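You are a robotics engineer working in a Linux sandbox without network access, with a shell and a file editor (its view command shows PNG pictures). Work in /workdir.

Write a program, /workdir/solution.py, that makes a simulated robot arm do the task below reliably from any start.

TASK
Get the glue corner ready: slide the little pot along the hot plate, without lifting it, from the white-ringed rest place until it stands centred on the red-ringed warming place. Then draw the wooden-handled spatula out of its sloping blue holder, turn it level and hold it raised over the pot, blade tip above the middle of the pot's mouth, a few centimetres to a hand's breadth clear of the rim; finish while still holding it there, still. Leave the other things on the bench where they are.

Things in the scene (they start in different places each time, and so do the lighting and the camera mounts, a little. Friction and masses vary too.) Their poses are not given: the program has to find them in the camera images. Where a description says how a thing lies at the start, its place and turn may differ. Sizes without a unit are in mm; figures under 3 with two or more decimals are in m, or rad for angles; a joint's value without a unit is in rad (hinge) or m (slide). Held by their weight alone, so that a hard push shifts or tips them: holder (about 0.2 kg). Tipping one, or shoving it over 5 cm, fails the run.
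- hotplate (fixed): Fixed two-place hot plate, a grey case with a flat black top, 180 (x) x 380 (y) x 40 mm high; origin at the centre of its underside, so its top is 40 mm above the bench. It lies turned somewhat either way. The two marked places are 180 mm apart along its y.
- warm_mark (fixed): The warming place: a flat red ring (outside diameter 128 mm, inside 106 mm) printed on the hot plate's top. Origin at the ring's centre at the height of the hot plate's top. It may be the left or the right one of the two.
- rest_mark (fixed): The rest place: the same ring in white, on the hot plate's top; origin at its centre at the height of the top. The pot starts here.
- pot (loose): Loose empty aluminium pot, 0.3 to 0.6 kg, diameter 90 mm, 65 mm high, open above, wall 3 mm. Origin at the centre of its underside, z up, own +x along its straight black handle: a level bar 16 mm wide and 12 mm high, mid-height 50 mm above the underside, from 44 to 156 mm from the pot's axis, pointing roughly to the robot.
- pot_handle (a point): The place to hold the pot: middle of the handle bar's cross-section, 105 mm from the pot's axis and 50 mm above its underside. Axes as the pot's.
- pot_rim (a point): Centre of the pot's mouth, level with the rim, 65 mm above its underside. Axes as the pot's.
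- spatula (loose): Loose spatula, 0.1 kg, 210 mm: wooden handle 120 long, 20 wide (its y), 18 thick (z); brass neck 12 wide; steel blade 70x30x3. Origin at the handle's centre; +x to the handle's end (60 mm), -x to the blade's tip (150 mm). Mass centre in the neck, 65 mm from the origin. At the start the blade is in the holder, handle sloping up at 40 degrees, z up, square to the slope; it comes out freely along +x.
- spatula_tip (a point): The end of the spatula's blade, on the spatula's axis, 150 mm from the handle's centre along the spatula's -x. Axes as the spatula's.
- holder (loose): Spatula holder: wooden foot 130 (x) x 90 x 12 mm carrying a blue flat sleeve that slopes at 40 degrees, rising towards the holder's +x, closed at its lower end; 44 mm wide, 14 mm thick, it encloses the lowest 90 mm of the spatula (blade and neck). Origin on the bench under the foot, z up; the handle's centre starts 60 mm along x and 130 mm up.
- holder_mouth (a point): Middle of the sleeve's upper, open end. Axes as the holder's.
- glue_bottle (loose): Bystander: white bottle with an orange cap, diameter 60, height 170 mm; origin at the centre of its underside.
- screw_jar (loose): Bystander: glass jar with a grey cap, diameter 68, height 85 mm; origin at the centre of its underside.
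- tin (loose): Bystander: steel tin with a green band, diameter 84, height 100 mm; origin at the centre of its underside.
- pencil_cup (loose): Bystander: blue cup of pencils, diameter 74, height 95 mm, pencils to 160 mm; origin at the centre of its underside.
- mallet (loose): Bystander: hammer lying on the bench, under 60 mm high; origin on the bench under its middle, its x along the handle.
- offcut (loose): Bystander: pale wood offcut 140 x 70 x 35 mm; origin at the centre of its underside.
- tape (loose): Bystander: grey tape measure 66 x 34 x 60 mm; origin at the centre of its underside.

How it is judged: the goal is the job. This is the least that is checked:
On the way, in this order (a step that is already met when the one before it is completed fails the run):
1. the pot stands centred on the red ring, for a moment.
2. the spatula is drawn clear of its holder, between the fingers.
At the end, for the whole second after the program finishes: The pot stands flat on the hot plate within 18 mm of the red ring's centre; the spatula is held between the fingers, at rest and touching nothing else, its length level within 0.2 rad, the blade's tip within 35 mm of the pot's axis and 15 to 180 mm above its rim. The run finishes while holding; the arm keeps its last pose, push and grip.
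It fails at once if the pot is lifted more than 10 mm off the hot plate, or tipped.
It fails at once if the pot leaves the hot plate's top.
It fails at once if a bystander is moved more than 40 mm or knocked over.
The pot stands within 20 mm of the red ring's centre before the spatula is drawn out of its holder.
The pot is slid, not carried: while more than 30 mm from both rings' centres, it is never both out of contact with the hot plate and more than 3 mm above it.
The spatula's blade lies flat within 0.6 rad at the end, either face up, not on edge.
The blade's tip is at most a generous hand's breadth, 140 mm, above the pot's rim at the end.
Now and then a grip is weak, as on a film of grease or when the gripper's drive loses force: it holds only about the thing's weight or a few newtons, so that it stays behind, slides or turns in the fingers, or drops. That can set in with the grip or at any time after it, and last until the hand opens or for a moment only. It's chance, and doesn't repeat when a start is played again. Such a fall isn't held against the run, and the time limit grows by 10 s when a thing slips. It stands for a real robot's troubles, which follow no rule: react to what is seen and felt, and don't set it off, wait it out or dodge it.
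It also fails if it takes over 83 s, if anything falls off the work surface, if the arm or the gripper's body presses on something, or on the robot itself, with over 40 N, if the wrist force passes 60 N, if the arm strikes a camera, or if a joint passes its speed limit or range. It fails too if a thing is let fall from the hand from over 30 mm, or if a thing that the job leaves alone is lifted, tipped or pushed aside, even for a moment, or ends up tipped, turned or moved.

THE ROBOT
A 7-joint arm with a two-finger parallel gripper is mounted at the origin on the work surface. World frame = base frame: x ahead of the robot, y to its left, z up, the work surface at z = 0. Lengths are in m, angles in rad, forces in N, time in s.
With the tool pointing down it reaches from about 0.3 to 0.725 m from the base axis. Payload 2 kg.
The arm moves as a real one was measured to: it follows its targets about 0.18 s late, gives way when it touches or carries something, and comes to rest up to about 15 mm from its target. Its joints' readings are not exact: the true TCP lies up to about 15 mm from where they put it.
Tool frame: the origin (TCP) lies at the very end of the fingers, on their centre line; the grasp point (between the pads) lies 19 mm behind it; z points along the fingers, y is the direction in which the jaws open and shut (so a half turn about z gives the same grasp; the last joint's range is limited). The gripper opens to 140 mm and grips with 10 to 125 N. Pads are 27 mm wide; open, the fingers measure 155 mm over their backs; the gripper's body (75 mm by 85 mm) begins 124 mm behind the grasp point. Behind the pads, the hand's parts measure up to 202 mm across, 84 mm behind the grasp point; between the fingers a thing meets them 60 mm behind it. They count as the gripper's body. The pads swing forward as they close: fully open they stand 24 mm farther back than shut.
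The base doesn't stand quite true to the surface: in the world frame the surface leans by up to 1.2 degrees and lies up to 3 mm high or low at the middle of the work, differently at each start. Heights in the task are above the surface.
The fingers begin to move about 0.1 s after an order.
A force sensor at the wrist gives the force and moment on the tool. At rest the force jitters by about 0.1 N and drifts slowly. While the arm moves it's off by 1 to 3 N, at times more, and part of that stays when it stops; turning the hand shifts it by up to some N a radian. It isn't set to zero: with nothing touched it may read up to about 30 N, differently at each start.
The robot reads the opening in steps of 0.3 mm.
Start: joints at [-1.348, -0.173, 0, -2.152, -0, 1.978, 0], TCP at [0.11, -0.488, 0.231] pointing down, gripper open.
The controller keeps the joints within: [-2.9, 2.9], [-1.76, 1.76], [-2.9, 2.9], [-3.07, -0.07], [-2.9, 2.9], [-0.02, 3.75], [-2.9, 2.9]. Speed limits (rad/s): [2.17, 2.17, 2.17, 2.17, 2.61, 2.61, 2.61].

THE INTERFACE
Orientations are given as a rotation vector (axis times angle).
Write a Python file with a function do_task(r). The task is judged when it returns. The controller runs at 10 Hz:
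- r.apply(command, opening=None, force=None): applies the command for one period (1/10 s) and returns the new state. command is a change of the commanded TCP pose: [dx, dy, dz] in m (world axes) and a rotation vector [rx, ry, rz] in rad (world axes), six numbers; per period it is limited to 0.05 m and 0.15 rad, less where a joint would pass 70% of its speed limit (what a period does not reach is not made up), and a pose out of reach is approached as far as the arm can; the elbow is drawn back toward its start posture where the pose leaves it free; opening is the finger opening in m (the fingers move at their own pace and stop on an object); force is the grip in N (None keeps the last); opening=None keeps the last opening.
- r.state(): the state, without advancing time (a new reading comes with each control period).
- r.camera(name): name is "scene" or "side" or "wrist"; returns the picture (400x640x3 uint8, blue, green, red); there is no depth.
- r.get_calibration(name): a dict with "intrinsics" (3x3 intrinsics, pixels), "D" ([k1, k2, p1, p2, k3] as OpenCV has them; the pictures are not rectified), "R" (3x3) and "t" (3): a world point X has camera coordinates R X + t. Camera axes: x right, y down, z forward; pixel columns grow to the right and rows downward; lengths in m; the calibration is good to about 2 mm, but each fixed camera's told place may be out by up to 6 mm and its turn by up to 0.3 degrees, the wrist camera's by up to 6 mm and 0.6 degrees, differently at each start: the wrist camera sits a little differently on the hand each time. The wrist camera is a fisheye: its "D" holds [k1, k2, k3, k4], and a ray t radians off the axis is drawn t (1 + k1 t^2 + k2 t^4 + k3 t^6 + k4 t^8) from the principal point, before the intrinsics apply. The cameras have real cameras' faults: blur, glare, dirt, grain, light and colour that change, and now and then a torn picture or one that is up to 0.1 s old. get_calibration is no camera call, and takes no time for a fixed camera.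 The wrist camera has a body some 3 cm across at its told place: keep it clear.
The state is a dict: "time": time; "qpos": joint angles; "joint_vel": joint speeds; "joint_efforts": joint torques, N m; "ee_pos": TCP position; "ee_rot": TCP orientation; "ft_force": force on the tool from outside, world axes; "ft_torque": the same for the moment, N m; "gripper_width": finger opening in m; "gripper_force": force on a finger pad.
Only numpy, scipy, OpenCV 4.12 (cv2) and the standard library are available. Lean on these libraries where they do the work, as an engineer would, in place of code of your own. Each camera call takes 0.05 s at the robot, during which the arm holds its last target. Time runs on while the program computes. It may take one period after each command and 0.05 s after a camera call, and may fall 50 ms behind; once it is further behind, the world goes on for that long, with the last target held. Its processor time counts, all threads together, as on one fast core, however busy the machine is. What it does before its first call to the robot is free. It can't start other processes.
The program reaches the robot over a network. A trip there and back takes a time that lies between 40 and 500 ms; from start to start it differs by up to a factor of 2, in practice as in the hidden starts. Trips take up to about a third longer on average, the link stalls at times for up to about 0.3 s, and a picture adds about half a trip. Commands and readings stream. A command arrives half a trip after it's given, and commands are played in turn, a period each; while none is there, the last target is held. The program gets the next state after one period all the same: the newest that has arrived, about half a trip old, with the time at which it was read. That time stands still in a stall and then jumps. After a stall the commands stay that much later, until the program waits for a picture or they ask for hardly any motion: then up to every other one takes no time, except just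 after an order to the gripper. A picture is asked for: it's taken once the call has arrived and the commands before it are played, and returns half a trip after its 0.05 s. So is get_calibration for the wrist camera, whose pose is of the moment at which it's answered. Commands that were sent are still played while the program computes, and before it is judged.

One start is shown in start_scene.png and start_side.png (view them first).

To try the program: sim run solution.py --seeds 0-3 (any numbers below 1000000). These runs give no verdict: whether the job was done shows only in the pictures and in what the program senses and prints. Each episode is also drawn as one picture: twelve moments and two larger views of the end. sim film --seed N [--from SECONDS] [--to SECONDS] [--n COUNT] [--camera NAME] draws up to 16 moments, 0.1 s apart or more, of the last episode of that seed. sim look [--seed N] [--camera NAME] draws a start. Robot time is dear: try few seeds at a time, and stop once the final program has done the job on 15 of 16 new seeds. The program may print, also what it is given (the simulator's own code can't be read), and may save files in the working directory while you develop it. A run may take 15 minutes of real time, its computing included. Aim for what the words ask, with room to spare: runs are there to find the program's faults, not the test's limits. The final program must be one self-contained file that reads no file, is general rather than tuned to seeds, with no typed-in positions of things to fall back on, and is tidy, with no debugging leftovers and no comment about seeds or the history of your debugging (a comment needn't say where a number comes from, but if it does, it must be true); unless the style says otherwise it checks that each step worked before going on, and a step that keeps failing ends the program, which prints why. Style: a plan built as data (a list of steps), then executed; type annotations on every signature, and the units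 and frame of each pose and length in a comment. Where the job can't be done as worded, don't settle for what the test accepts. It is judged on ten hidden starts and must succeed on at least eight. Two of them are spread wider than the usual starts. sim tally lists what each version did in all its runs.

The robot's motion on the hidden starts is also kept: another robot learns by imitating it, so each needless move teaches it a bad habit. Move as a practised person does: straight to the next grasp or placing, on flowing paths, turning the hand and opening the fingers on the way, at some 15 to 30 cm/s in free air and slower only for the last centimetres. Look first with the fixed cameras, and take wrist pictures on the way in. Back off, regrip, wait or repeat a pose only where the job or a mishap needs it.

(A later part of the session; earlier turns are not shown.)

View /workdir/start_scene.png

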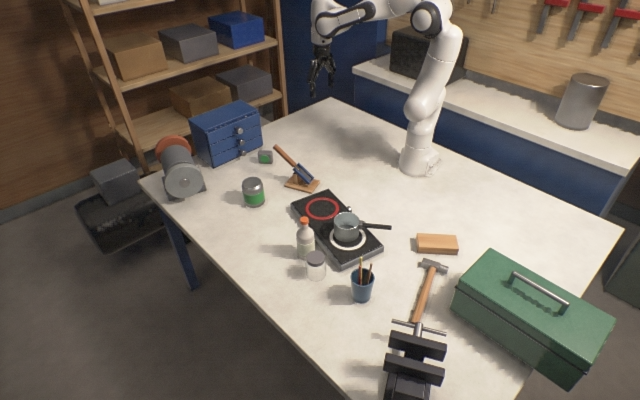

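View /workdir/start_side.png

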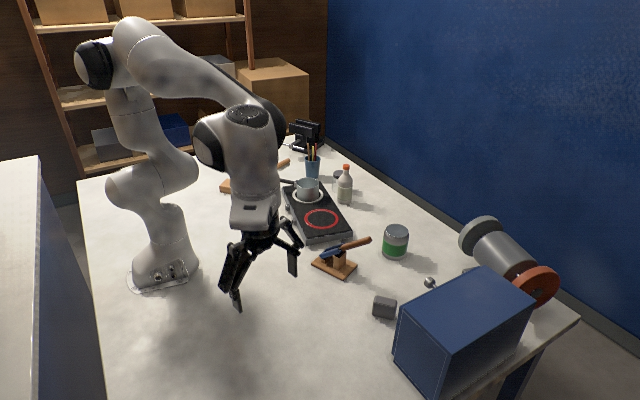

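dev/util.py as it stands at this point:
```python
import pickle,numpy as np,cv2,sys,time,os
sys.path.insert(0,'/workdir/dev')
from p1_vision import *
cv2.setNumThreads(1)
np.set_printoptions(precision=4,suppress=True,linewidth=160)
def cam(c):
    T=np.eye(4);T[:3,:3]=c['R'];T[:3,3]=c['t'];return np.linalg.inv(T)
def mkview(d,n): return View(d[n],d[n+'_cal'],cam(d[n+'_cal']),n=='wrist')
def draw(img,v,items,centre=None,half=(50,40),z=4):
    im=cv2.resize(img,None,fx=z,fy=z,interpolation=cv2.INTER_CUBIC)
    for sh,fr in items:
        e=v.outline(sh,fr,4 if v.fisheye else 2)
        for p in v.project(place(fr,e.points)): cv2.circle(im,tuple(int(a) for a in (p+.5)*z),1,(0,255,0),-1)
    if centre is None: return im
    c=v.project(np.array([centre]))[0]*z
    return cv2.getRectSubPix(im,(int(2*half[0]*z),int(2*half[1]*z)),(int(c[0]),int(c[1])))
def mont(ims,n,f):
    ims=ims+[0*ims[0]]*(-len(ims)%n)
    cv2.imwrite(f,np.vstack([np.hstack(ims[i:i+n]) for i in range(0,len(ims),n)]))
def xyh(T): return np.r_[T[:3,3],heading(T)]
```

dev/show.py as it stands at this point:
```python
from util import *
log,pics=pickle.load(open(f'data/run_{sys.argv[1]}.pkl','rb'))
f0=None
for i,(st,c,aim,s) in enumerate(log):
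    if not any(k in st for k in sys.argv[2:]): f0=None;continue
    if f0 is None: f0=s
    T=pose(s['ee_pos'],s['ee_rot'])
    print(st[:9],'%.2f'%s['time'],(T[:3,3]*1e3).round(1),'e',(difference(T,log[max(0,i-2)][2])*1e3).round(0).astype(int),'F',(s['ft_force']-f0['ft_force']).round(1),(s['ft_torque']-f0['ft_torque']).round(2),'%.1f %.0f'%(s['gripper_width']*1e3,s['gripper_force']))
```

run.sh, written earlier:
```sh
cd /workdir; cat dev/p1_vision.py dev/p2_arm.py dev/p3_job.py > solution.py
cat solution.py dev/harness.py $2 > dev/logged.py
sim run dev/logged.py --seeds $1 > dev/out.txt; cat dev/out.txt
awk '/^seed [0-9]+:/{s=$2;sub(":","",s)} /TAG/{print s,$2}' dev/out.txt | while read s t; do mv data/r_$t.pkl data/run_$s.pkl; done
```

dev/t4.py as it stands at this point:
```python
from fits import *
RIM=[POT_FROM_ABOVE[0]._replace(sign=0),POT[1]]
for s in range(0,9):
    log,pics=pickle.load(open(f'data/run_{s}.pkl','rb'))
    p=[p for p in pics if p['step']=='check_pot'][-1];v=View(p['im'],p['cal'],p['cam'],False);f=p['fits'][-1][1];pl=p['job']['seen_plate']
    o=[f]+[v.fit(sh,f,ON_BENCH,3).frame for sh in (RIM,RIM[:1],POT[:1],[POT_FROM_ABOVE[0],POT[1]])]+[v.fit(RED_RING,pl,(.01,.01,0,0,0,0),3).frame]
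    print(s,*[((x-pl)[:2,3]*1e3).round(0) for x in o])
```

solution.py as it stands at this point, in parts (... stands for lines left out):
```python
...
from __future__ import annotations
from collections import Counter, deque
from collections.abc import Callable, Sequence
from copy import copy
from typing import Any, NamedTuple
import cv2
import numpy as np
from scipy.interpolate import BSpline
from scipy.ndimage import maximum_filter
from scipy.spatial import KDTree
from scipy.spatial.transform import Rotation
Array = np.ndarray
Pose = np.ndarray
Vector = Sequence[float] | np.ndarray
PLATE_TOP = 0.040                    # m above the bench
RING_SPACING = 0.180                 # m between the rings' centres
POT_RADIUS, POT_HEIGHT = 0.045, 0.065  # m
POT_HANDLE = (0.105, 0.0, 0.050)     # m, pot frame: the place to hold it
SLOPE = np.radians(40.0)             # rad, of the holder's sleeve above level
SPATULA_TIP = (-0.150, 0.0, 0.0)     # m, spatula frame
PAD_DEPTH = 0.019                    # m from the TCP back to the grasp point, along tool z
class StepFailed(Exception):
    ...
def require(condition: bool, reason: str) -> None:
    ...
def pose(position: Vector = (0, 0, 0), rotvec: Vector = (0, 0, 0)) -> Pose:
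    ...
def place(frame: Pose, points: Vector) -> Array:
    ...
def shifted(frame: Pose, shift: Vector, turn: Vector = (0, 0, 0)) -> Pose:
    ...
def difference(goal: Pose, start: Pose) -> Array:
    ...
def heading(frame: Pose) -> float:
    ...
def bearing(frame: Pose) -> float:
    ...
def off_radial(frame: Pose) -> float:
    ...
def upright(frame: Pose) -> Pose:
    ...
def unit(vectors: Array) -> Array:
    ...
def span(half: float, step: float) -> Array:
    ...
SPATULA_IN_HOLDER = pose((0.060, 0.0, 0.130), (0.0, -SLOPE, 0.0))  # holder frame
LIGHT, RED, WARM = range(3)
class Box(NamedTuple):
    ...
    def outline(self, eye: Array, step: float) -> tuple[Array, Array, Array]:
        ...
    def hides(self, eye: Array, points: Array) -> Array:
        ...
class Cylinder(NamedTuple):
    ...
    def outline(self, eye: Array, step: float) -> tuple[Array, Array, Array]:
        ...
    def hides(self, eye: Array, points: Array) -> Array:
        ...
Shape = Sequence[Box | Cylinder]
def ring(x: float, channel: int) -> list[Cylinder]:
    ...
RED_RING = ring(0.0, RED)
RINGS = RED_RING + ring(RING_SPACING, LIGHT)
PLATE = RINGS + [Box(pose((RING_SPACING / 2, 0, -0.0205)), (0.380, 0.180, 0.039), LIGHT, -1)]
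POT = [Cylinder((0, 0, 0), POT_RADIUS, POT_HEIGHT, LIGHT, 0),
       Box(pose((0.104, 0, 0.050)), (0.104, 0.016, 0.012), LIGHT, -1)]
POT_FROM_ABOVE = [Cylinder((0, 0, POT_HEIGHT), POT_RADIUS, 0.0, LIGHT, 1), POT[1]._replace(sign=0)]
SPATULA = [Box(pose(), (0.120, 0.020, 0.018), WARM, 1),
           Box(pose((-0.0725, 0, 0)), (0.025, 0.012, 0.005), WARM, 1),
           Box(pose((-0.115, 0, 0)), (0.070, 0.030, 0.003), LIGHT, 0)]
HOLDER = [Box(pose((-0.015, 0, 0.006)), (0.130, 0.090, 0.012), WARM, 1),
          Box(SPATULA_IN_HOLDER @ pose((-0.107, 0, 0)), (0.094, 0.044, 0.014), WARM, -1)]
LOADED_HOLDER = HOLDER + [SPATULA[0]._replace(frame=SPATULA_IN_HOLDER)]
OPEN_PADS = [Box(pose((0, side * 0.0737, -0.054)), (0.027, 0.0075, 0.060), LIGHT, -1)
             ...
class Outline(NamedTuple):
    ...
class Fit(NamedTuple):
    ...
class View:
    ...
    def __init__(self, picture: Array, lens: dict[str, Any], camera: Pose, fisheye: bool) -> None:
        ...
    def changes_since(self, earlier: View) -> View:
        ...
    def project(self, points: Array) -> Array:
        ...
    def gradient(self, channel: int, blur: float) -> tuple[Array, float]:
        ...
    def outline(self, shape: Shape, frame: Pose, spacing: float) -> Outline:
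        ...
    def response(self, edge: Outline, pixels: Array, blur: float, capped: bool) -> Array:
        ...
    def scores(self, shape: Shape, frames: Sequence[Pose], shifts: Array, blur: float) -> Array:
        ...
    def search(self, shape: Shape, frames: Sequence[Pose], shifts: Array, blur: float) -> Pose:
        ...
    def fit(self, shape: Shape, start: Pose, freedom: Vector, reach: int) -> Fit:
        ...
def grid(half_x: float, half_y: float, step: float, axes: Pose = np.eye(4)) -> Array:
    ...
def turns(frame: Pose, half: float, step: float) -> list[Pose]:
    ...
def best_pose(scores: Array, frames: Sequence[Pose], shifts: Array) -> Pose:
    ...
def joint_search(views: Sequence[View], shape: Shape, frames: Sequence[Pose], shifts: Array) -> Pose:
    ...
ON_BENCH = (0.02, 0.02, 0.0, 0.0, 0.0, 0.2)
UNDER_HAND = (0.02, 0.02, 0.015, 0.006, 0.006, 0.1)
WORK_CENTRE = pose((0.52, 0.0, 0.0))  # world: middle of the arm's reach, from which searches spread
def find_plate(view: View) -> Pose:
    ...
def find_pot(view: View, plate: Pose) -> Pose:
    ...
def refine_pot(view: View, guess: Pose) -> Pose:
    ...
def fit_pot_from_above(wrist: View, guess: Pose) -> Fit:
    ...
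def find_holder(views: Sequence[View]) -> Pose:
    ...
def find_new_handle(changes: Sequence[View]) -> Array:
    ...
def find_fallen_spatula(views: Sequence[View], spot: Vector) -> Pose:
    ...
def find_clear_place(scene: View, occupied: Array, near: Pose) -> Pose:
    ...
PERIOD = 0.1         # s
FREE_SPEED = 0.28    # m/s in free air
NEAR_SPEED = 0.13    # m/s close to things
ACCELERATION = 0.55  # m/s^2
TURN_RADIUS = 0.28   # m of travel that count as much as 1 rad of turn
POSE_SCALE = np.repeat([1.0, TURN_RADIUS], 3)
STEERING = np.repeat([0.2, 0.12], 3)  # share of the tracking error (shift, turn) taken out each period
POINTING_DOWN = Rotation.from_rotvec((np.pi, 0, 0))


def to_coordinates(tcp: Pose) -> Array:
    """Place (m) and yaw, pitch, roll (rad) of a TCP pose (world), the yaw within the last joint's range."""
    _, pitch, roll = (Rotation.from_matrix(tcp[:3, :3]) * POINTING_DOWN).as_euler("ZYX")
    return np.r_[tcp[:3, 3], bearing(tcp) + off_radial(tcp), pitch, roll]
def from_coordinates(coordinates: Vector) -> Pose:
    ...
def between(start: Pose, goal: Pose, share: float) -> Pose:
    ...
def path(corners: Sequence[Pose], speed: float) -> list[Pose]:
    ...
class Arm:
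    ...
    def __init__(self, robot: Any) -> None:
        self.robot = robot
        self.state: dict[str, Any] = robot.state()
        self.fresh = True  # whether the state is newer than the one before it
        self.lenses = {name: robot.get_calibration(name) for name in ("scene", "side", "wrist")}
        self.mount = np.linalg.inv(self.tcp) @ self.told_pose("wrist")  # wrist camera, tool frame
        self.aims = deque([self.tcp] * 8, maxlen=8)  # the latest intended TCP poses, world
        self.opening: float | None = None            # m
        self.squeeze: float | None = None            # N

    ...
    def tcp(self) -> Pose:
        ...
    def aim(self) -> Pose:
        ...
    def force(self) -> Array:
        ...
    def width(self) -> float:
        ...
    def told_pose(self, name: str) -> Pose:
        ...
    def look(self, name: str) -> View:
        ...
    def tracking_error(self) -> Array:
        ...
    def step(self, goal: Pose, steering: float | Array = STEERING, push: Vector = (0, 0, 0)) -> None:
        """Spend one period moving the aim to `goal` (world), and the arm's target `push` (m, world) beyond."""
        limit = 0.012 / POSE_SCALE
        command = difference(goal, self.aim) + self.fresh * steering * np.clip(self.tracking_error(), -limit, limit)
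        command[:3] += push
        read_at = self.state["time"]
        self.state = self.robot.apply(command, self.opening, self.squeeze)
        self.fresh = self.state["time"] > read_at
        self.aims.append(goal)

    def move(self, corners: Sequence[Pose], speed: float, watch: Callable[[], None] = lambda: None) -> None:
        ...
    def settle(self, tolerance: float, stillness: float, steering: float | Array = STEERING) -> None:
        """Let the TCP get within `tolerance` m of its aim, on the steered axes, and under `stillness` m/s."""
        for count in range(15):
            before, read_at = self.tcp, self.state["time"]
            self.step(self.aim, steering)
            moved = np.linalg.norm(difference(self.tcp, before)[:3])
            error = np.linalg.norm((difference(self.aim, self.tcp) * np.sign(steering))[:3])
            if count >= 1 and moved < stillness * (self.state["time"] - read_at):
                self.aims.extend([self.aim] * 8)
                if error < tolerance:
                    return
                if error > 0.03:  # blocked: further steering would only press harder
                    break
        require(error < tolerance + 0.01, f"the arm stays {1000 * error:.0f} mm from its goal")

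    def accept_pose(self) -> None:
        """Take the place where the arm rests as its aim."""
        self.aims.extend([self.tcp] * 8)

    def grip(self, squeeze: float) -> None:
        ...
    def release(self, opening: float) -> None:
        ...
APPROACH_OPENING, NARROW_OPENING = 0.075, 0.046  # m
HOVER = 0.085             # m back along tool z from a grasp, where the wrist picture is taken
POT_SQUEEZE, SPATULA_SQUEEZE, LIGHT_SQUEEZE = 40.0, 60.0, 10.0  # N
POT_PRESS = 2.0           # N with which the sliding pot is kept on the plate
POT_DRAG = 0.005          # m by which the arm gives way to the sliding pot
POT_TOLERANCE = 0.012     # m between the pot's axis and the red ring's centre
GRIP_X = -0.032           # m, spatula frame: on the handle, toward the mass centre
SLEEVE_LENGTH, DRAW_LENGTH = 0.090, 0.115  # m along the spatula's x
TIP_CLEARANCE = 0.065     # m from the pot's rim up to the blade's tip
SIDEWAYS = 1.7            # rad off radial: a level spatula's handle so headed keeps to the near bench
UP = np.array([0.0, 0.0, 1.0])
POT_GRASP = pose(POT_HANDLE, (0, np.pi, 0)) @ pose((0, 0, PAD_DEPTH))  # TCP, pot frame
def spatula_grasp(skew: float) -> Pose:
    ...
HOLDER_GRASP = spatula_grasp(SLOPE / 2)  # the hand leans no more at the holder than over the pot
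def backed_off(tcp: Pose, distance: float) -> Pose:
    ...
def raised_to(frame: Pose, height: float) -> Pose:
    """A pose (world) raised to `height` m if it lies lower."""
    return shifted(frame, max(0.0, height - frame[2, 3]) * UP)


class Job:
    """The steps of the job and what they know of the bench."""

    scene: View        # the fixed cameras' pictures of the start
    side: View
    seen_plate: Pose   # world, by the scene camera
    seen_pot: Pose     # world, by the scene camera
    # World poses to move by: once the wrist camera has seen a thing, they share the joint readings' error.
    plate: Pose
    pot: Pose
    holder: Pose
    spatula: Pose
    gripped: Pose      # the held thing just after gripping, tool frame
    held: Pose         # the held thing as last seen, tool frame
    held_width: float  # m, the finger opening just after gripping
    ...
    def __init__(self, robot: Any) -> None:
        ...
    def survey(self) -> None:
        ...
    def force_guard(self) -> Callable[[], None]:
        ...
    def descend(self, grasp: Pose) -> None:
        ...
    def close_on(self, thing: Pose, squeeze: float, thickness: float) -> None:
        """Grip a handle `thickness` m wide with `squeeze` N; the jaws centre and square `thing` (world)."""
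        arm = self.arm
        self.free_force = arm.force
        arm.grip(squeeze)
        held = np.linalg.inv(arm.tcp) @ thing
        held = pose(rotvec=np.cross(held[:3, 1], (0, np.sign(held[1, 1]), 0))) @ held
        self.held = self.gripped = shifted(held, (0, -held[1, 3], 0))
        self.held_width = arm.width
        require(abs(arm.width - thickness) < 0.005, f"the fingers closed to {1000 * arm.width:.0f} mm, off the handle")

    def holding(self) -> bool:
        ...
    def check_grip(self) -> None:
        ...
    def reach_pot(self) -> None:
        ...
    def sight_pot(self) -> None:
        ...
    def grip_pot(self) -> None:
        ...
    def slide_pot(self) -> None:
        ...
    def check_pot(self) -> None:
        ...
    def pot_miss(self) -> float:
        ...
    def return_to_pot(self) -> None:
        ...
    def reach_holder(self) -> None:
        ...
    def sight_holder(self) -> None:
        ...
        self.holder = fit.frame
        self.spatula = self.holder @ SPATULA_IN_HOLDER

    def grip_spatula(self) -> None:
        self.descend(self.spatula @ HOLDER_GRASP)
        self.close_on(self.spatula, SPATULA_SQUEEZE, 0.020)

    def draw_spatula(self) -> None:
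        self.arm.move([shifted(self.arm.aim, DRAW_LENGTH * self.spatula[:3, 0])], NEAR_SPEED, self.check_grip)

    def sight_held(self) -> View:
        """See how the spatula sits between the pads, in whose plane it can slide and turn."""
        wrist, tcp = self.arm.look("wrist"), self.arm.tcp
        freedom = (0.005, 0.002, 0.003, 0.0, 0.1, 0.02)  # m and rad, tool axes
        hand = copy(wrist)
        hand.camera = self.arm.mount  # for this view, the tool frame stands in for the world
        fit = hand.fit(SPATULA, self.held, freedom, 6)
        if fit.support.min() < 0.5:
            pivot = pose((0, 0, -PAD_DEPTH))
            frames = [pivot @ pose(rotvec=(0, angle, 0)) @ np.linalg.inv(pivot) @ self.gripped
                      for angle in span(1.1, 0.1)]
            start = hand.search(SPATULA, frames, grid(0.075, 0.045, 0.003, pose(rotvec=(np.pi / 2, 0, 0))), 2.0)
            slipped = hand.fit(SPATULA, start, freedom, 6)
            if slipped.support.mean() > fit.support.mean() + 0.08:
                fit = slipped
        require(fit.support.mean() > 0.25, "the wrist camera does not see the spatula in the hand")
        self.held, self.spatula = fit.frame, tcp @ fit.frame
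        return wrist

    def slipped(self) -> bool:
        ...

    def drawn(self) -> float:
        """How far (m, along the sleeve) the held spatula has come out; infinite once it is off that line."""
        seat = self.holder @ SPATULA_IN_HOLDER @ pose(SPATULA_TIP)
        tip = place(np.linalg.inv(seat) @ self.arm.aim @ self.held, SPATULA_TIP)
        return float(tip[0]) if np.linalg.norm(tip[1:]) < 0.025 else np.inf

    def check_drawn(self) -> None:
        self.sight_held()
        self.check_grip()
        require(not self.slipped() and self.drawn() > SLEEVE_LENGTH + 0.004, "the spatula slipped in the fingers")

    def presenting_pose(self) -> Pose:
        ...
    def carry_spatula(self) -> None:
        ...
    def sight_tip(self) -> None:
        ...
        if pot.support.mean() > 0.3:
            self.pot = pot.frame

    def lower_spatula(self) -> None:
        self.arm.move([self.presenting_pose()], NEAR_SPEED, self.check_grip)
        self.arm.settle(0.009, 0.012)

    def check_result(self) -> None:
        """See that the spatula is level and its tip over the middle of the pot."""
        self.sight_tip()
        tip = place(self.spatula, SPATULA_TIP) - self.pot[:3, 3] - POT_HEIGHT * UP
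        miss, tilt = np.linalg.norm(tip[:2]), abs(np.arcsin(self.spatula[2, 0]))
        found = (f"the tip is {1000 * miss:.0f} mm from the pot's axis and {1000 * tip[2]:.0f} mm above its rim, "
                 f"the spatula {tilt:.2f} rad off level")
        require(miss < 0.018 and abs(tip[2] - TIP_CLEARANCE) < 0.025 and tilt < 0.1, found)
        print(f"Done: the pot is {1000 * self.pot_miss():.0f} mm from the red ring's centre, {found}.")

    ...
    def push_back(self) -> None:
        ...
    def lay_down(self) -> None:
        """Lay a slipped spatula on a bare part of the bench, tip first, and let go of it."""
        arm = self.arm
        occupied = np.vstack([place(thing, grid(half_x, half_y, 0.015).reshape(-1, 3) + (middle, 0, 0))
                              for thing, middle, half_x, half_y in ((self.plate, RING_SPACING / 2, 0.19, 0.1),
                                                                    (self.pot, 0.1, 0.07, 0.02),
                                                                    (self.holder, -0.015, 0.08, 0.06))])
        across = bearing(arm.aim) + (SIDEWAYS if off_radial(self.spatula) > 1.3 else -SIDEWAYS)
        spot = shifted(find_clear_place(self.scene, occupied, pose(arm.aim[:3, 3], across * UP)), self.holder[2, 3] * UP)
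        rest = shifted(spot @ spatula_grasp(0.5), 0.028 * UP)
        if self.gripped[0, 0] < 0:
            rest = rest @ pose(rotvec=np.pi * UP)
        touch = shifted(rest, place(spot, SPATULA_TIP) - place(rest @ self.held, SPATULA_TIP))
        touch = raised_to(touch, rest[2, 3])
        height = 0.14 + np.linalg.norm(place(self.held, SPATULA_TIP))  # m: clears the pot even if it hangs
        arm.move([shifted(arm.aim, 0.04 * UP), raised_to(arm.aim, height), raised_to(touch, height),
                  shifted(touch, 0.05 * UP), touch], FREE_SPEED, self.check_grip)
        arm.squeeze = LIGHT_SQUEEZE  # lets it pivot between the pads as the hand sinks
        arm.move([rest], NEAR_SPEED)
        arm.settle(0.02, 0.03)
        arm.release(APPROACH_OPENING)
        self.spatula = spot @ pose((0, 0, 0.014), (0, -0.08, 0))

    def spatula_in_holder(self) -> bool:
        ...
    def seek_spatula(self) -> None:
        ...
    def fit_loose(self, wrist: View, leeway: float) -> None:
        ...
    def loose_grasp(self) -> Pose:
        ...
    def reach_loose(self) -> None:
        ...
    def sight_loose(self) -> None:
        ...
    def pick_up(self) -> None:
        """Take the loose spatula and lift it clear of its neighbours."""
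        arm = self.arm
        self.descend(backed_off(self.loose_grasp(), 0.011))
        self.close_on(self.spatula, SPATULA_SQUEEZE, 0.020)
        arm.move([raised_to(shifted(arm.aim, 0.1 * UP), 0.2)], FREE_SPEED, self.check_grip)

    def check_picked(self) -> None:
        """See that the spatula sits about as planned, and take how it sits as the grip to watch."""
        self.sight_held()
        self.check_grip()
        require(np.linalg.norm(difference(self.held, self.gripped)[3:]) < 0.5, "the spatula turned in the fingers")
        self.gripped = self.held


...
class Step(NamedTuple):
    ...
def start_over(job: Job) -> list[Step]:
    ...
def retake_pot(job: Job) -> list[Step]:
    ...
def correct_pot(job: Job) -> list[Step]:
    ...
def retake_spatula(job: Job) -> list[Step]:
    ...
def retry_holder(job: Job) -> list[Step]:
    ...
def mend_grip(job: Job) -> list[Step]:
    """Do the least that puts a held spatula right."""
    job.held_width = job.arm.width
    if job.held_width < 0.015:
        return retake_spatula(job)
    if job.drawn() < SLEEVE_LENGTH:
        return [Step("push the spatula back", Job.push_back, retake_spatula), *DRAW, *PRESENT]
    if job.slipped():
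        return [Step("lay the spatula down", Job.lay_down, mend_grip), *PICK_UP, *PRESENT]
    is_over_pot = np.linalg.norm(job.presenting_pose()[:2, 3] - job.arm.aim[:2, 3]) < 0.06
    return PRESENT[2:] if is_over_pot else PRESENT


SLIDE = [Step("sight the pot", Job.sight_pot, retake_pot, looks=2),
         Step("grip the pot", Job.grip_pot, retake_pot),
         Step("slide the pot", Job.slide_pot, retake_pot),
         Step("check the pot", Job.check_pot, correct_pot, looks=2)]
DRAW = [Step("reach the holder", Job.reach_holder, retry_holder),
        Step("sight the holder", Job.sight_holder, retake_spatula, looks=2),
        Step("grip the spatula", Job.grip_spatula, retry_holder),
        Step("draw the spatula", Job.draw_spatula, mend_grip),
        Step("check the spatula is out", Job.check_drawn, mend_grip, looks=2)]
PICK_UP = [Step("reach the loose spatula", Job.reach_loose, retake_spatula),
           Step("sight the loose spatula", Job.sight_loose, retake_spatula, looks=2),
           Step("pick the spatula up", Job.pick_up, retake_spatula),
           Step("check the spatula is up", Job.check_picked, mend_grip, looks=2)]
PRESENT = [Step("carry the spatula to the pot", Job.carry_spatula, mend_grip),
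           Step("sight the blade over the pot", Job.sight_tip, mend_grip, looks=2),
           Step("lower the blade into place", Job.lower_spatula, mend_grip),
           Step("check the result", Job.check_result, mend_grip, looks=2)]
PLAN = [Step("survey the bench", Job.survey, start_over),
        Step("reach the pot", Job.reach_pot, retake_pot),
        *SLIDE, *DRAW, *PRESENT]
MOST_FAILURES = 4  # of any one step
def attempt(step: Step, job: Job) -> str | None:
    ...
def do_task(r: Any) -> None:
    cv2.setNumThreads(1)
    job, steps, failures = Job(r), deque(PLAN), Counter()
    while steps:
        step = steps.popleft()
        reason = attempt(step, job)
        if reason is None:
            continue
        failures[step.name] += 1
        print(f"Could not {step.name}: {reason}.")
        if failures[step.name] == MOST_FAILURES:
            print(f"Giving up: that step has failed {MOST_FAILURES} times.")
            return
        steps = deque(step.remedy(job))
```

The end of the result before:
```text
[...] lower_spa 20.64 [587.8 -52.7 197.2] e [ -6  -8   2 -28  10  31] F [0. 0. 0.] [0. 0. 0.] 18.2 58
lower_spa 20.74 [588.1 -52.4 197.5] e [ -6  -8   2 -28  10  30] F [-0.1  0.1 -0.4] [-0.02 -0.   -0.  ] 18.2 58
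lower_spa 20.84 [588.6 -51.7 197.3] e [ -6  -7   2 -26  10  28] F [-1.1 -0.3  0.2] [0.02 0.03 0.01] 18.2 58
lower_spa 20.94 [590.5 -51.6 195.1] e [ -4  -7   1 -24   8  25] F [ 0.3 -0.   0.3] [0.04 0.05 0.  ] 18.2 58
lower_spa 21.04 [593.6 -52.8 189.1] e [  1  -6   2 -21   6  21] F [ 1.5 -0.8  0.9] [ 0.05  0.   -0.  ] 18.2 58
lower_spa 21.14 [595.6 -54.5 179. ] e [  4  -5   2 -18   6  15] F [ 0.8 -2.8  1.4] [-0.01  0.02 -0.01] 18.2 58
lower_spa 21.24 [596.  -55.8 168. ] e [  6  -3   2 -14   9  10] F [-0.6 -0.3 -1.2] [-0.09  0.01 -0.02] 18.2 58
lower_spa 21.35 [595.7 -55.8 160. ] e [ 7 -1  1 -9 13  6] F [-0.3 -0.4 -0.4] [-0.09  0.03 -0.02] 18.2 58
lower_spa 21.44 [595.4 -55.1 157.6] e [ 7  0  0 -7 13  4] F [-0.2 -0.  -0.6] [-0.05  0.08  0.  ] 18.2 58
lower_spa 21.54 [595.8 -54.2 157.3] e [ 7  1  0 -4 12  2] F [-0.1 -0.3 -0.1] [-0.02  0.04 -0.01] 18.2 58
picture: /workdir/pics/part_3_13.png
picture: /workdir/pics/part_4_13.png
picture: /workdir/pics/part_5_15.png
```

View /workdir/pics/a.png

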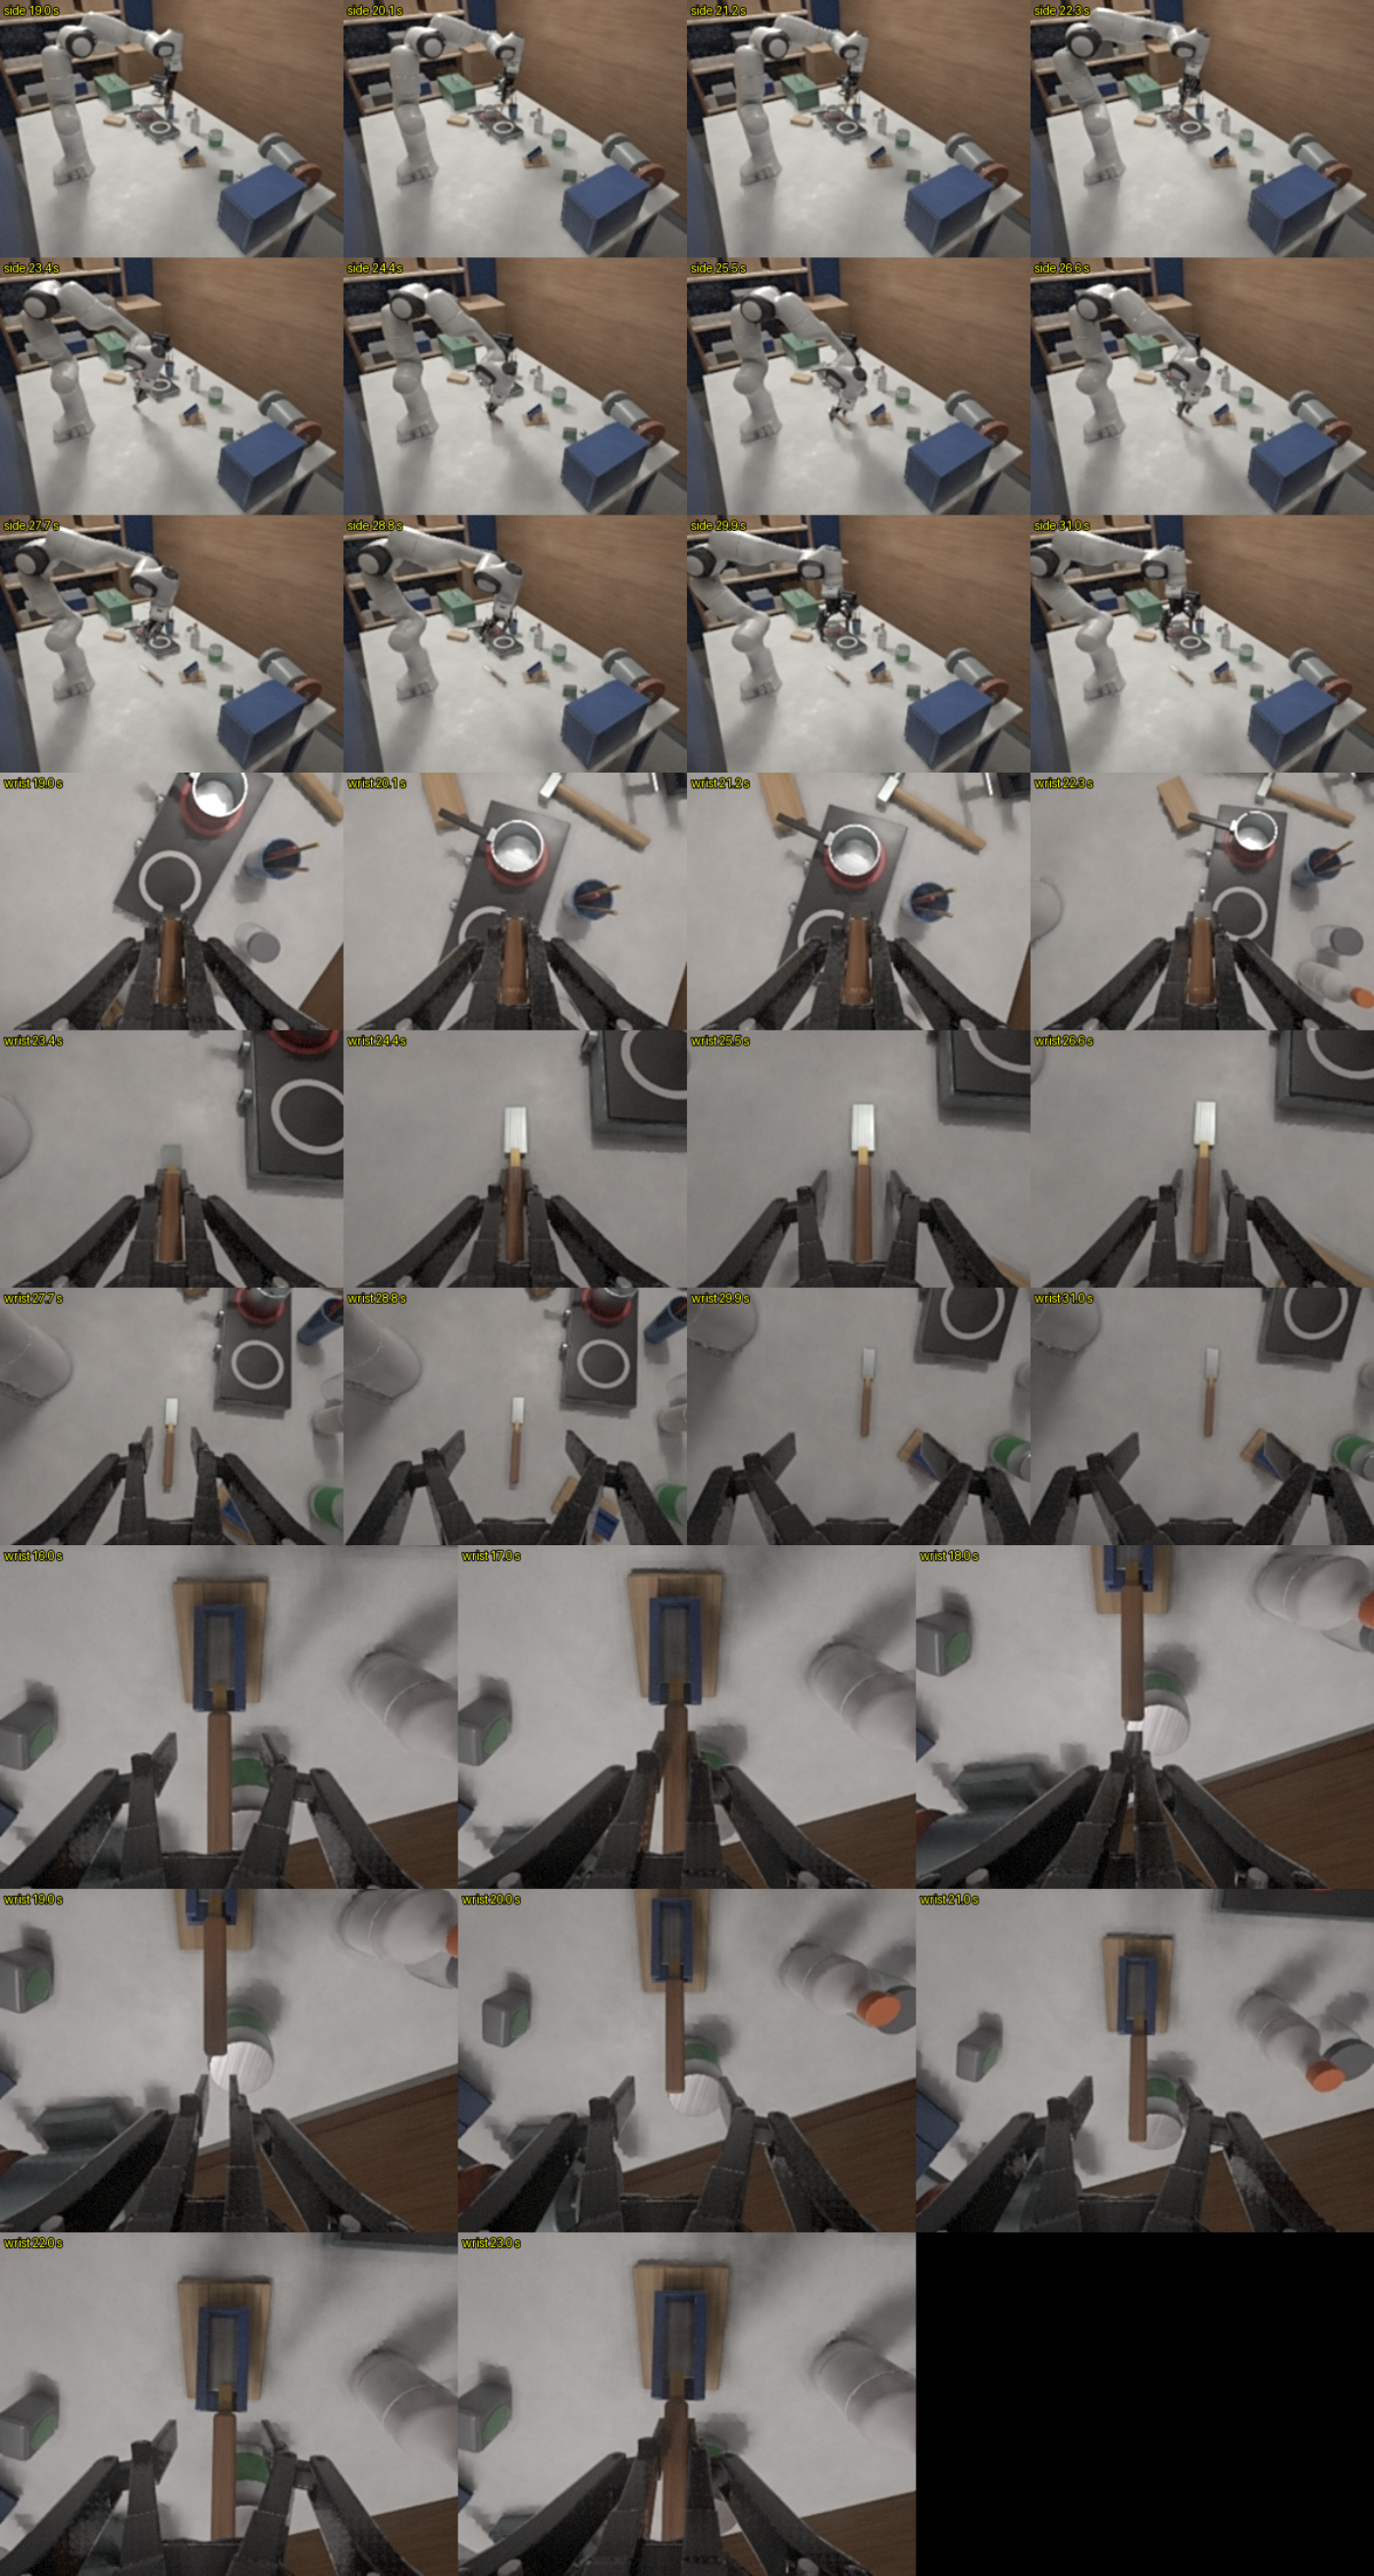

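```bash
cd /workdir; cat > dev/sl.py <<'E'
from util import *
import itertools
for s in sys.argv[1:]:
    log,_=pickle.load(open(f'data/run_{s}.pkl','rb'))
    i=[k for k,l in enumerate(log) if l[0]=='slide_pot'];f0=log[i[0]-6][3]['ft_force'][2]
    i=[k for n,k in enumerate(i) if k==i[0]+n]
    fz=np.array([log[k][3]['ft_force'][2]-f0 for k in i]);z=np.array([log[k][3]['ee_pos'][2] for k in i]);fs=np.convolve(fz,np.ones(3)/3,'valid')
    T=[pose(log[k][3]['ee_pos'],log[k][3]['ee_rot']) for k in i]
    print(s,'fz0 %.1f min %.1f max %.1f dz %.1f..%.1f tilt %.3f'%(fz[0],fs.min(),fs.max(),1e3*(z-z[0]).min(),1e3*(z-z[0]).max(),max(np.linalg.norm(difference(t,T[0])[3:5]) for t in T)),'end',(difference(T[-1],log[i[-1]][2])[:2]*1e3).round(0),[len(list(g)) for k,g in itertools.groupby(l[0] for l in log)])
E
python3 dev/sl.py $(seq 3 10) $(seq 12 21); python3 dev/show.py 15 grip_pot slide | sed -n 10,42p
```

```text
3 fz0 1.7 min -0.8 max 2.1 dz -0.1..0.5 tilt 0.016 end [ 3. -3.] [38, 18, 32, 45, 20, 12, 44]
4 fz0 1.4 min -1.3 max 2.7 dz -1.2..0.1 tilt 0.018 end [ 4. -1.] [43, 18, 24, 40, 19, 12, 41]
5 fz0 1.8 min 1.0 max 1.7 dz -1.9..0.0 tilt 0.008 end [-0.  1.] [40, 18, 15, 31, 19, 12, 39]
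6 fz0 0.7 min 0.8 max 3.3 dz -0.7..0.2 tilt 0.018 end [0. 3.] [37, 18, 29, 34, 22, 12, 34]
7 fz0 1.0 min -1.0 max 2.3 dz -0.0..2.5 tilt 0.017 end [ 2. -3.] [37, 18, 26, 44, 20, 12, 39]
8 fz0 0.7 min 1.2 max 3.4 dz -0.9..0.0 tilt 0.008 end [0. 4.] [43, 17, 26, 18, 18, 11, 30, 19, 12, 33]
9 fz0 1.8 min -1.1 max 2.4 dz -0.0..0.5 tilt 0.019 end [4. 2.] [41, 19, 43, 29, 19, 6, 16, 22, 12, 32]
10 fz0 1.0 min -0.8 max 1.8 dz 0.0..0.5 tilt 0.020 end [-1. -4.] [45, 18, 13, 45, 19, 12, 5, 15, 15, 32, 44]
12 fz0 1.6 min -0.1 max 3.5 dz -1.6..0.1 tilt 0.018 end [ 2. -3.] [40, 18, 24, 36, 19, 12, 25, 20, 19, 29, 19, 11]
13 fz0 1.1 min 0.3 max 1.8 dz -1.2..0.2 tilt 0.022 end [-1. -2.] [39, 18, 13, 40, 21, 12, 34, 46, 4, 25, 15, 28, 24, 11]
14 fz0 2.3 min 1.2 max 3.4 dz -0.1..1.4 tilt 0.006 end [-1. -3.] [41, 18, 20, 31, 19, 12, 36, 10]
15 fz0 4.2 min -0.2 max 3.9 dz -2.9..0.1 tilt 0.026 end [-8. -3.] [42, 23, 31, 30, 19, 12, 18, 24, 12, 27, 10]
16 fz0 3.2 min 0.9 max 3.0 dz -0.8..0.0 tilt 0.011 end [-1. -4.] [40, 18, 22, 32, 18, 12, 29, 11]
17 fz0 1.6 min -1.8 max 1.4 dz -3.0..0.0 tilt 0.009 end [ 1. -3.] [44, 20, 30, 28, 21, 12, 26, 10]
18 fz0 2.0 min -1.5 max 1.8 dz -0.6..0.2 tilt 0.013 end [-2. -3.] [42, 18, 18, 28, 26, 12, 25]
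19 fz0 1.6 min 0.1 max 2.4 dz -2.7..0.0 tilt 0.020 end [-3. -1.] [41, 18, 30, 27, 19, 12, 24]
20 fz0 2.5 min 1.3 max 2.9 dz -0.2..0.3 tilt 0.015 end [ 0. -6.] [41, 20, 23, 31, 19, 12, 37]
21 fz0 2.0 min 0.3 max 2.5 dz -0.7..1.0 tilt 0.019 end [-2. -6.] [44, 19, 31, 38, 19, 12, 41, 13]
grip_pot 6.85 [469.  254.1  87.2] e [ 1  3  2  6 19 -1] F [-0.3  0.9 -0.8] [-0.02 -0.04  0.02] 75.1 0
grip_pot 6.93 [468.7 254.7  84.9] e [ 0  4  9  6 21 -1] F [ 0.5  0.7 -0.1] [ 0.03 -0.07  0.  ] 75.1 0
grip_pot 7.05 [469.4 255.1  84.4] e [ 1  4 10  6 17 -1] F [0.3 0.6 1.1] [ 0.02 -0.07 -0.  ] 75.1 0
grip_pot 7.15 [469.2 254.9  82. ] e [ 1  4  7  5 14 -1] F [ 0.4  0.4 -0.1] [ 0.02 -0.04  0.  ] 75.1 0
grip_pot 7.24 [468.3 254.7  79.6] e [ 0  4  5  4 13 -1] F [0.6 0.1 0.3] [ 0.01 -0.02  0.01] 75.1 0
grip_pot 7.35 [467.7 254.4  78. ] e [-1  3  3  3 13  0] F [0.5 0.6 0.2] [ 0.01 -0.02  0.01] 75.1 0
grip_pot 7.44 [467.9 254.2  77.2] e [ 0  3  3  3 11  0] F [0.2 0.7 0.4] [ 0.02 -0.03  0.01] 75.1 0
grip_pot 7.54 [468.  253.7  75.9] e [0 3 1 3 9 0] F [-0.   0.6  1.2] [ 0.02 -0.04  0.01] 75.1 0
grip_pot 7.63 [467.9 253.   74.3] e [ 0  2  0  2  7 -1] F [0.3 0.1 0.4] [ 0.01 -0.02  0.02] 75.1 0
grip_pot 7.72 [467.7 252.2  72.8] e [-1  1 -2  1  6 -1] F [0.2 0.1 0. ] [ 0.01 -0.01  0.  ] 75.1 0
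grip_pot 7.84 [467.6 251.3  71.2] e [-1  0 -3  1  4 -1] F [ 0.7 -0.1  0.8] [ 0.02 -0.01  0.01] 61.1 0
grip_pot 7.95 [467.7 250.6  70.2] e [-1  0 -4  0  2 -2] F [ 0.3  0.  -0. ] [ 0.02 -0.01  0.01] 34.0 0
grip_pot 8.05 [468.2 250.3  69.6] e [ 0 -1 -5  0  0 -2] F [-1.3  0.1  4.5] [-0.21  0.38 -0.16] 14.4 42
grip_pot 8.14 [468.3 250.3  69.6] e [ 0 -1 -5 -1 -1 -2] F [-1.1  0.5  4.1] [ 0.09  0.39 -0.02] 14.4 42
slide_pot 8.25 [468.2 250.4  69.5] e [ 0 -1 -5 -2 -1 -2] F [-1.3  0.3  4.6] [ 0.02  0.44 -0.03] 14.4 42
slide_pot 8.35 [468.3 250.3  69.5] e [ 0 -1 -5 -2 -1 -1] F [-1.4  0.7  4.3] [ 0.13  0.45 -0.01] 14.4 42
slide_pot 8.44 [468.3 250.3  69.5] e [ 0  0  0 -3 -1  1] F [-1.2  0.4  4.1] [ 0.14  0.47 -0.01] 14.4 42
slide_pot 8.55 [468.4 250.2  69.5] e [ 1  1 -1 -4 -2  2] F [-1.2  0.5  4.1] [ 0.2   0.47 -0.  ] 14.4 42
slide_pot 8.65 [468.6 249.9  69.5] e [ 5  9 -1 -4 -3  2] F [-1.   2.   3.2] [0.51 0.37 0.05] 14.4 42
slide_pot 8.68 [468.8 249.7  69.5] e [10 21 -1 -4 -3  1] F [-0.8  2.5  2.7] [0.63 0.27 0.08] 14.4 42
slide_pot 8.85 [469.  241.1  69. ] e [ 16  24  -2  -6  -9 -11] F [0.7 2.5 2.5] [ 0.72 -0.1   0.11] 14.4 42
slide_pot 8.95 [466.7 229.8  68.6] e [ 19  24  -3 -10 -11 -18] F [0.4 2.7 1.6] [ 0.62 -0.13  0.09] 14.4 42
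slide_pot 9.04 [463.1 217.5  68.3] e [ 21  23  -4 -15 -12 -21] F [1.1 1.1 1.1] [ 0.55 -0.13  0.08] 14.4 42
slide_pot 9.15 [457.5 202.8  68. ] e [ 21  20  -4 -21 -12 -21] F [1.7 1.6 0.7] [ 0.52 -0.12  0.08] 14.4 42
slide_pot 9.18 [456.1 199.5  67.9] e [ 25  29  -4 -22 -12 -21] F [1.4 1.6 1.7] [ 0.51 -0.11  0.1 ] 14.4 42
slide_pot 9.18 [456.1 199.5  67.9] e [ 30  40  -4 -22 -12 -21] F [1.4 1.6 1.7] [ 0.51 -0.11  0.1 ] 14.4 42
slide_pot 9.44 [439.5 167.5  67.5] e [ 19  20  -4 -26  -9 -19] F [ 1.   1.6 -1. ] [ 0.53 -0.16  0.08] 14.4 42
slide_pot 9.53 [433.3 157.2  67.4] e [ 19  21  -4 -26  -7 -17] F [0.5 1.4 0.6] [ 0.52 -0.17  0.09] 14.4 42
slide_pot 9.64 [425.7 145.1  67.2] e [ 16  21  -4 -24  -5 -15] F [-0.6  1.6  1.1] [ 0.53 -0.19  0.09] 14.4 42
slide_pot 9.75 [417.9 133.   67.1] e [ 14  21  -4 -22  -2 -12] F [0.7 0.1 0.7] [ 0.54 -0.19  0.08] 14.4 42
slide_pot 9.84 [411.4 122.4  67.1] e [ 13  22  -4 -21  -1 -11] F [1.8 1.9 0.5] [ 0.51 -0.17  0.09] 14.4 42
slide_pot 9.95 [404.  109.9  66.9] e [  9  17  -4 -19   1  -9] F [2.1 2.  1.5] [ 0.52 -0.21  0.08] 14.4 42
slide_pot 10.05 [397.6  99.3  66.8] e [  4   8  -3 -17   2  -8] F [2.5 1.1 1. ] [ 0.41 -0.21  0.07] 14.4 42
```

```bash
cd /workdir; python3 - <<'E'
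def rep(a,b):
    global s
    assert a in s,a
    s=s.replace(a,b)
def cut(a,b,new):
    global s
    i=s.index(a);j=s.index(b,i);s=s[:i]+new+s[j:]
p='dev/p2_arm.py';s=open(p).read()
rep("POINTING_DOWN =","MOST_LAG = 11        # periods by which the arm may trail its aim, stalls of the link included\nPOINTING_DOWN =")
cut("        self.aims = deque","\n    @property",'''        self.aims = deque([self.tcp] * MOST_LAG, MOST_LAG)  # the latest intended TCP poses, world
        self.lead = np.zeros(6)            # m and rad, world axes: from the aim to the arm's own target
        self.opening: float | None = None  # m
        self.squeeze: float | None = None  # N
''')
cut("        command = difference(goal","        read_at",'''        correction = self.fresh * steering * np.clip(self.tracking_error(), -limit, limit) + np.r_[push, 0, 0, 0]
        self.lead += correction
''')
rep("self.robot.apply(command,","self.robot.apply(difference(goal, self.aim) + correction,")
rep("[self.aim] * 8","[self.aim] * MOST_LAG")
rep("if error > 0.03:  #","if error > 0.03 and count > 6:  #")
cut("        self.aims.extend([self.tcp] * 8)","    def grip",'''        self.lead += difference(self.aim, self.tcp)
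        self.aims.extend([self.tcp] * MOST_LAG)

    def halt(self) -> None:
        """Come to rest after a broken-off move, and stop pressing on whatever may be in the way."""
        for _ in range(3):
            self.step(self.aim, 0.0)
        if np.linalg.norm(self.lead[:3] + self.aim[:3, 3] - self.tcp[:3, 3]) > 0.025:
            self.accept_pose()
            self.step(self.aim, 0.0, -0.7 * self.lead[:3])

''')
open(p,'w').write(s)

p='dev/p3_job.py';s=open(p).read()
cut("        if fit.support.min() < 0.5:","    def drawn",'''        if fit.support.mean() < 0.55:
            moved = hand.fit(SPATULA, self.search_held(hand), freedom, 6)
            if moved.support.mean() > fit.support.mean() + 0.1:
                fit = moved
        self.held_seen = fit.support[1:].max() > 0.3 and fit.support.mean() > 0.25
        require(self.held_seen, "the wrist camera does not see the spatula in the hand")
        self.held, self.spatula = fit.frame, tcp @ fit.frame
        return wrist

    def search_held(self, hand: View) -> Pose:
        """The best match (tool frame) among the turned and slid poses that leave the handle between the pads."""
        candidates = []
        for angle in span(1.1, 0.1):
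            frame = self.gripped @ pose((GRIP_X, 0, 0), (0, angle, 0)) @ pose((-GRIP_X - 0.035, 0, 0))
            shifts = grid(0.06, 0.012, 0.002, frame @ pose(rotvec=(np.pi / 2, 0, 0)))
            scores = hand.scores(SPATULA, [frame], shifts, 2.0)
            candidates.append((scores.max(), best_pose(scores, [frame], shifts)))
        return max(candidates, key=lambda candidate: candidate[0])[1]

    def slipped(self) -> bool:
        """Whether the grip on the spatula has gone slack, or it has slid or turned too far to be trusted."""
        grip_point = pose((GRIP_X, 0, 0))
        change = difference(self.held @ grip_point, self.gripped @ grip_point)
        slack = self.arm.state["gripper_force"] < 0.2 * SPATULA_SQUEEZE
        return slack or not self.held_seen or np.linalg.norm(change[:3]) > 0.02 or np.linalg.norm(change[3:]) > 0.3

''')
rep("    held_width: float","    held_seen: bool    # whether the last look at the hand made the spatula out\n    held_width: float")
rep("        self.held_width = arm.width\n","        self.held_width, self.held_seen = arm.width, True\n")
cut('''        """How far (m, along the sleeve)''',"    def check_drawn",'''        """How far (m, along the sleeve) the held spatula has come out; infinite once it is off that line."""
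        on_seat = np.linalg.inv(self.holder @ SPATULA_IN_HOLDER) @ self.arm.aim @ self.held
        in_line = self.held_seen and np.linalg.norm(on_seat[1:3, 3]) < 0.03 and on_seat[0, 0] > np.cos(0.3)
        return float(on_seat[0, 3]) if in_line else np.inf

''')
cut("        rest = shifted(spot","        self.spatula = spot",'''        rest = shifted(spot @ spatula_grasp(0.5), 0.032 * UP)
        if self.gripped[0, 0] < 0:
            rest = rest @ pose(rotvec=np.pi * UP)
        entry = shifted(rest, 0.11 * UP - 0.04 * spot[:3, 0])
        height = 0.28  # m: a hanging spatula clears pot and holder
        arm.move([shifted(arm.aim, 0.04 * UP), raised_to(arm.aim, height), raised_to(entry, height), entry],
                 FREE_SPEED, self.check_grip)
        arm.squeeze = LIGHT_SQUEEZE  # lets it pivot between the pads as the hand sinks
        arm.move([rest], NEAR_SPEED)
        arm.settle(0.02, 0.03)
        arm.release(NARROW_OPENING)
''')
rep("        steps = deque(step.remedy(job))","        job.arm.halt()\n        steps = deque(step.remedy(job))")
rep("self.arm.settle(0.009, 0.012)","self.arm.settle(0.008, 0.012)")
open(p,'w').write(s)
E
cat dev/p1_vision.py dev/p2_arm.py dev/p3_job.py > solution.py
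cat > dev/t6.py <<'E'
import sys,pickle,glob,types,time,numpy as np
sys.path.insert(0,'/workdir')
import solution as S
of=S.View.fit;sup=[]
def fit(s,*a):f=of(s,*a);sup.append(f.support.round(2));return f
S.View.fit=fit
for f in sorted(glob.glob('data/run_*.pkl')):
    log,pics=pickle.load(open(f,'rb'))
    for p in pics:
        if p['fe'] and p['step'] in('check_drawn','sight_tip','check_result','check_picked','draw_spatula','present_spatula'):
            j=S.Job.__new__(S.Job);vars(j).update(p['job']);v=S.View(p['im'],p['cal'],p['cam'],True);T=S.pose(p['s']['ee_pos'],p['s']['ee_rot'])
            if 'gripped' not in p['job']:j.gripped=j.held
            j.arm=types.SimpleNamespace(look=lambda n:v,tcp=T,mount=np.linalg.inv(T)@p['cam'],state=p['s']);sup.clear()
            try:j.sight_held()
            except S.StepFailed:pass
            if j.slipped() or sup[0].mean()<.55:print(f[9:-4],p['step'],j.held_seen,j.slipped(),*sup,(S.difference(j.held,j.gripped)*1e3).round())
E
python3 dev/t6.py
sed 's/_m\[.z.\]>1/_m["z"]>1 or (R.step=="carry_spatula" and R.n>24)/' dev/mis_loose.py > dev/mis_moment.py
cat > dev/mis_pot.py <<'E'
_m={'d':0}
def MISHAP(R,c,o,f):
    if R.step=='slide_pot' and R.n>6 and _m['d']<5: _m['d']+=1;return c,0.03,f
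    return c,o,f
E
bash dev/run.sh 22 dev/mis_moment.py; bash dev/run.sh 23 dev/mis_pot.py; bash dev/run.sh 24 dev/mis_drop.py
```

```text
0 present_spatula True False [0.64 0.26 0.41] [0.23 0.   0.24] [ -1.  -0.   0.   0. -34.  -3.]
13 sight_tip False True [0.28 0.18 0.2 ] [0.26 0.3  0.18] [  2.  -0.   1.   0. -57.   3.]
13 sight_tip True True [0.28 0.   0.17] [0.23 0.4  0.15] [   22.    -2.    39.   -21. -1078.   -35.]
15 check_drawn False True [0.05 0.18 0.35] [0.26 0.04 0.21] [0. 0. 0. 0. 0. 0.]
15 check_drawn False True [0.45 0.   0.06] [0.13 0.24 0.32] [-7.400e+01  1.000e+00  6.500e+01  1.100e+01 -1.087e+03  1.800e+01]
6 check_result True False [0.43 0.44 0.6 ] [0.35 0.24 0.37] [  3.   1.   2.  -0. -70.   8.]
seed 22: ran (39.18 s, 2.82 s of it while the program computed)
  peaks : {'wrist_N': 6.36, 'joint_speed': 0.4}
    Could not carry the spatula to the pot: the handle slipped from the fingers' hold.
    Done: the pot is 1 mm from the red ring's centre, the tip is 5 mm from the pot's axis and 66 mm above its rim, the spatula 0.00 rad off level.
1 run
seed 23: ran (26.94 s, 1.01 s of it while the program computed)
  peaks : {'wrist_N': 6.12, 'joint_speed': 0.34}
    Could not slide the pot: the handle slipped from the fingers' hold.
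    Done: the pot is 3 mm from the red ring's centre, the tip is 8 mm from the pot's axis and 70 mm above its rim, the spatula 0.01 rad off level.
1 run
seed 24: ran (34.66 s, 2.8 s of it while the program computed)
  peaks : {'wrist_N': 6.43, 'joint_speed': 0.46}
    Could not carry the spatula to the pot: the handle slipped from the fingers' hold.
    Could not lay the spatula down: the handle slipped from the fingers' hold.
    Done: the pot is 3 mm from the red ring's centre, the tip is 3 mm from the pot's axis and 64 mm above its rim, the spatula 0.00 rad off level.
1 run
```

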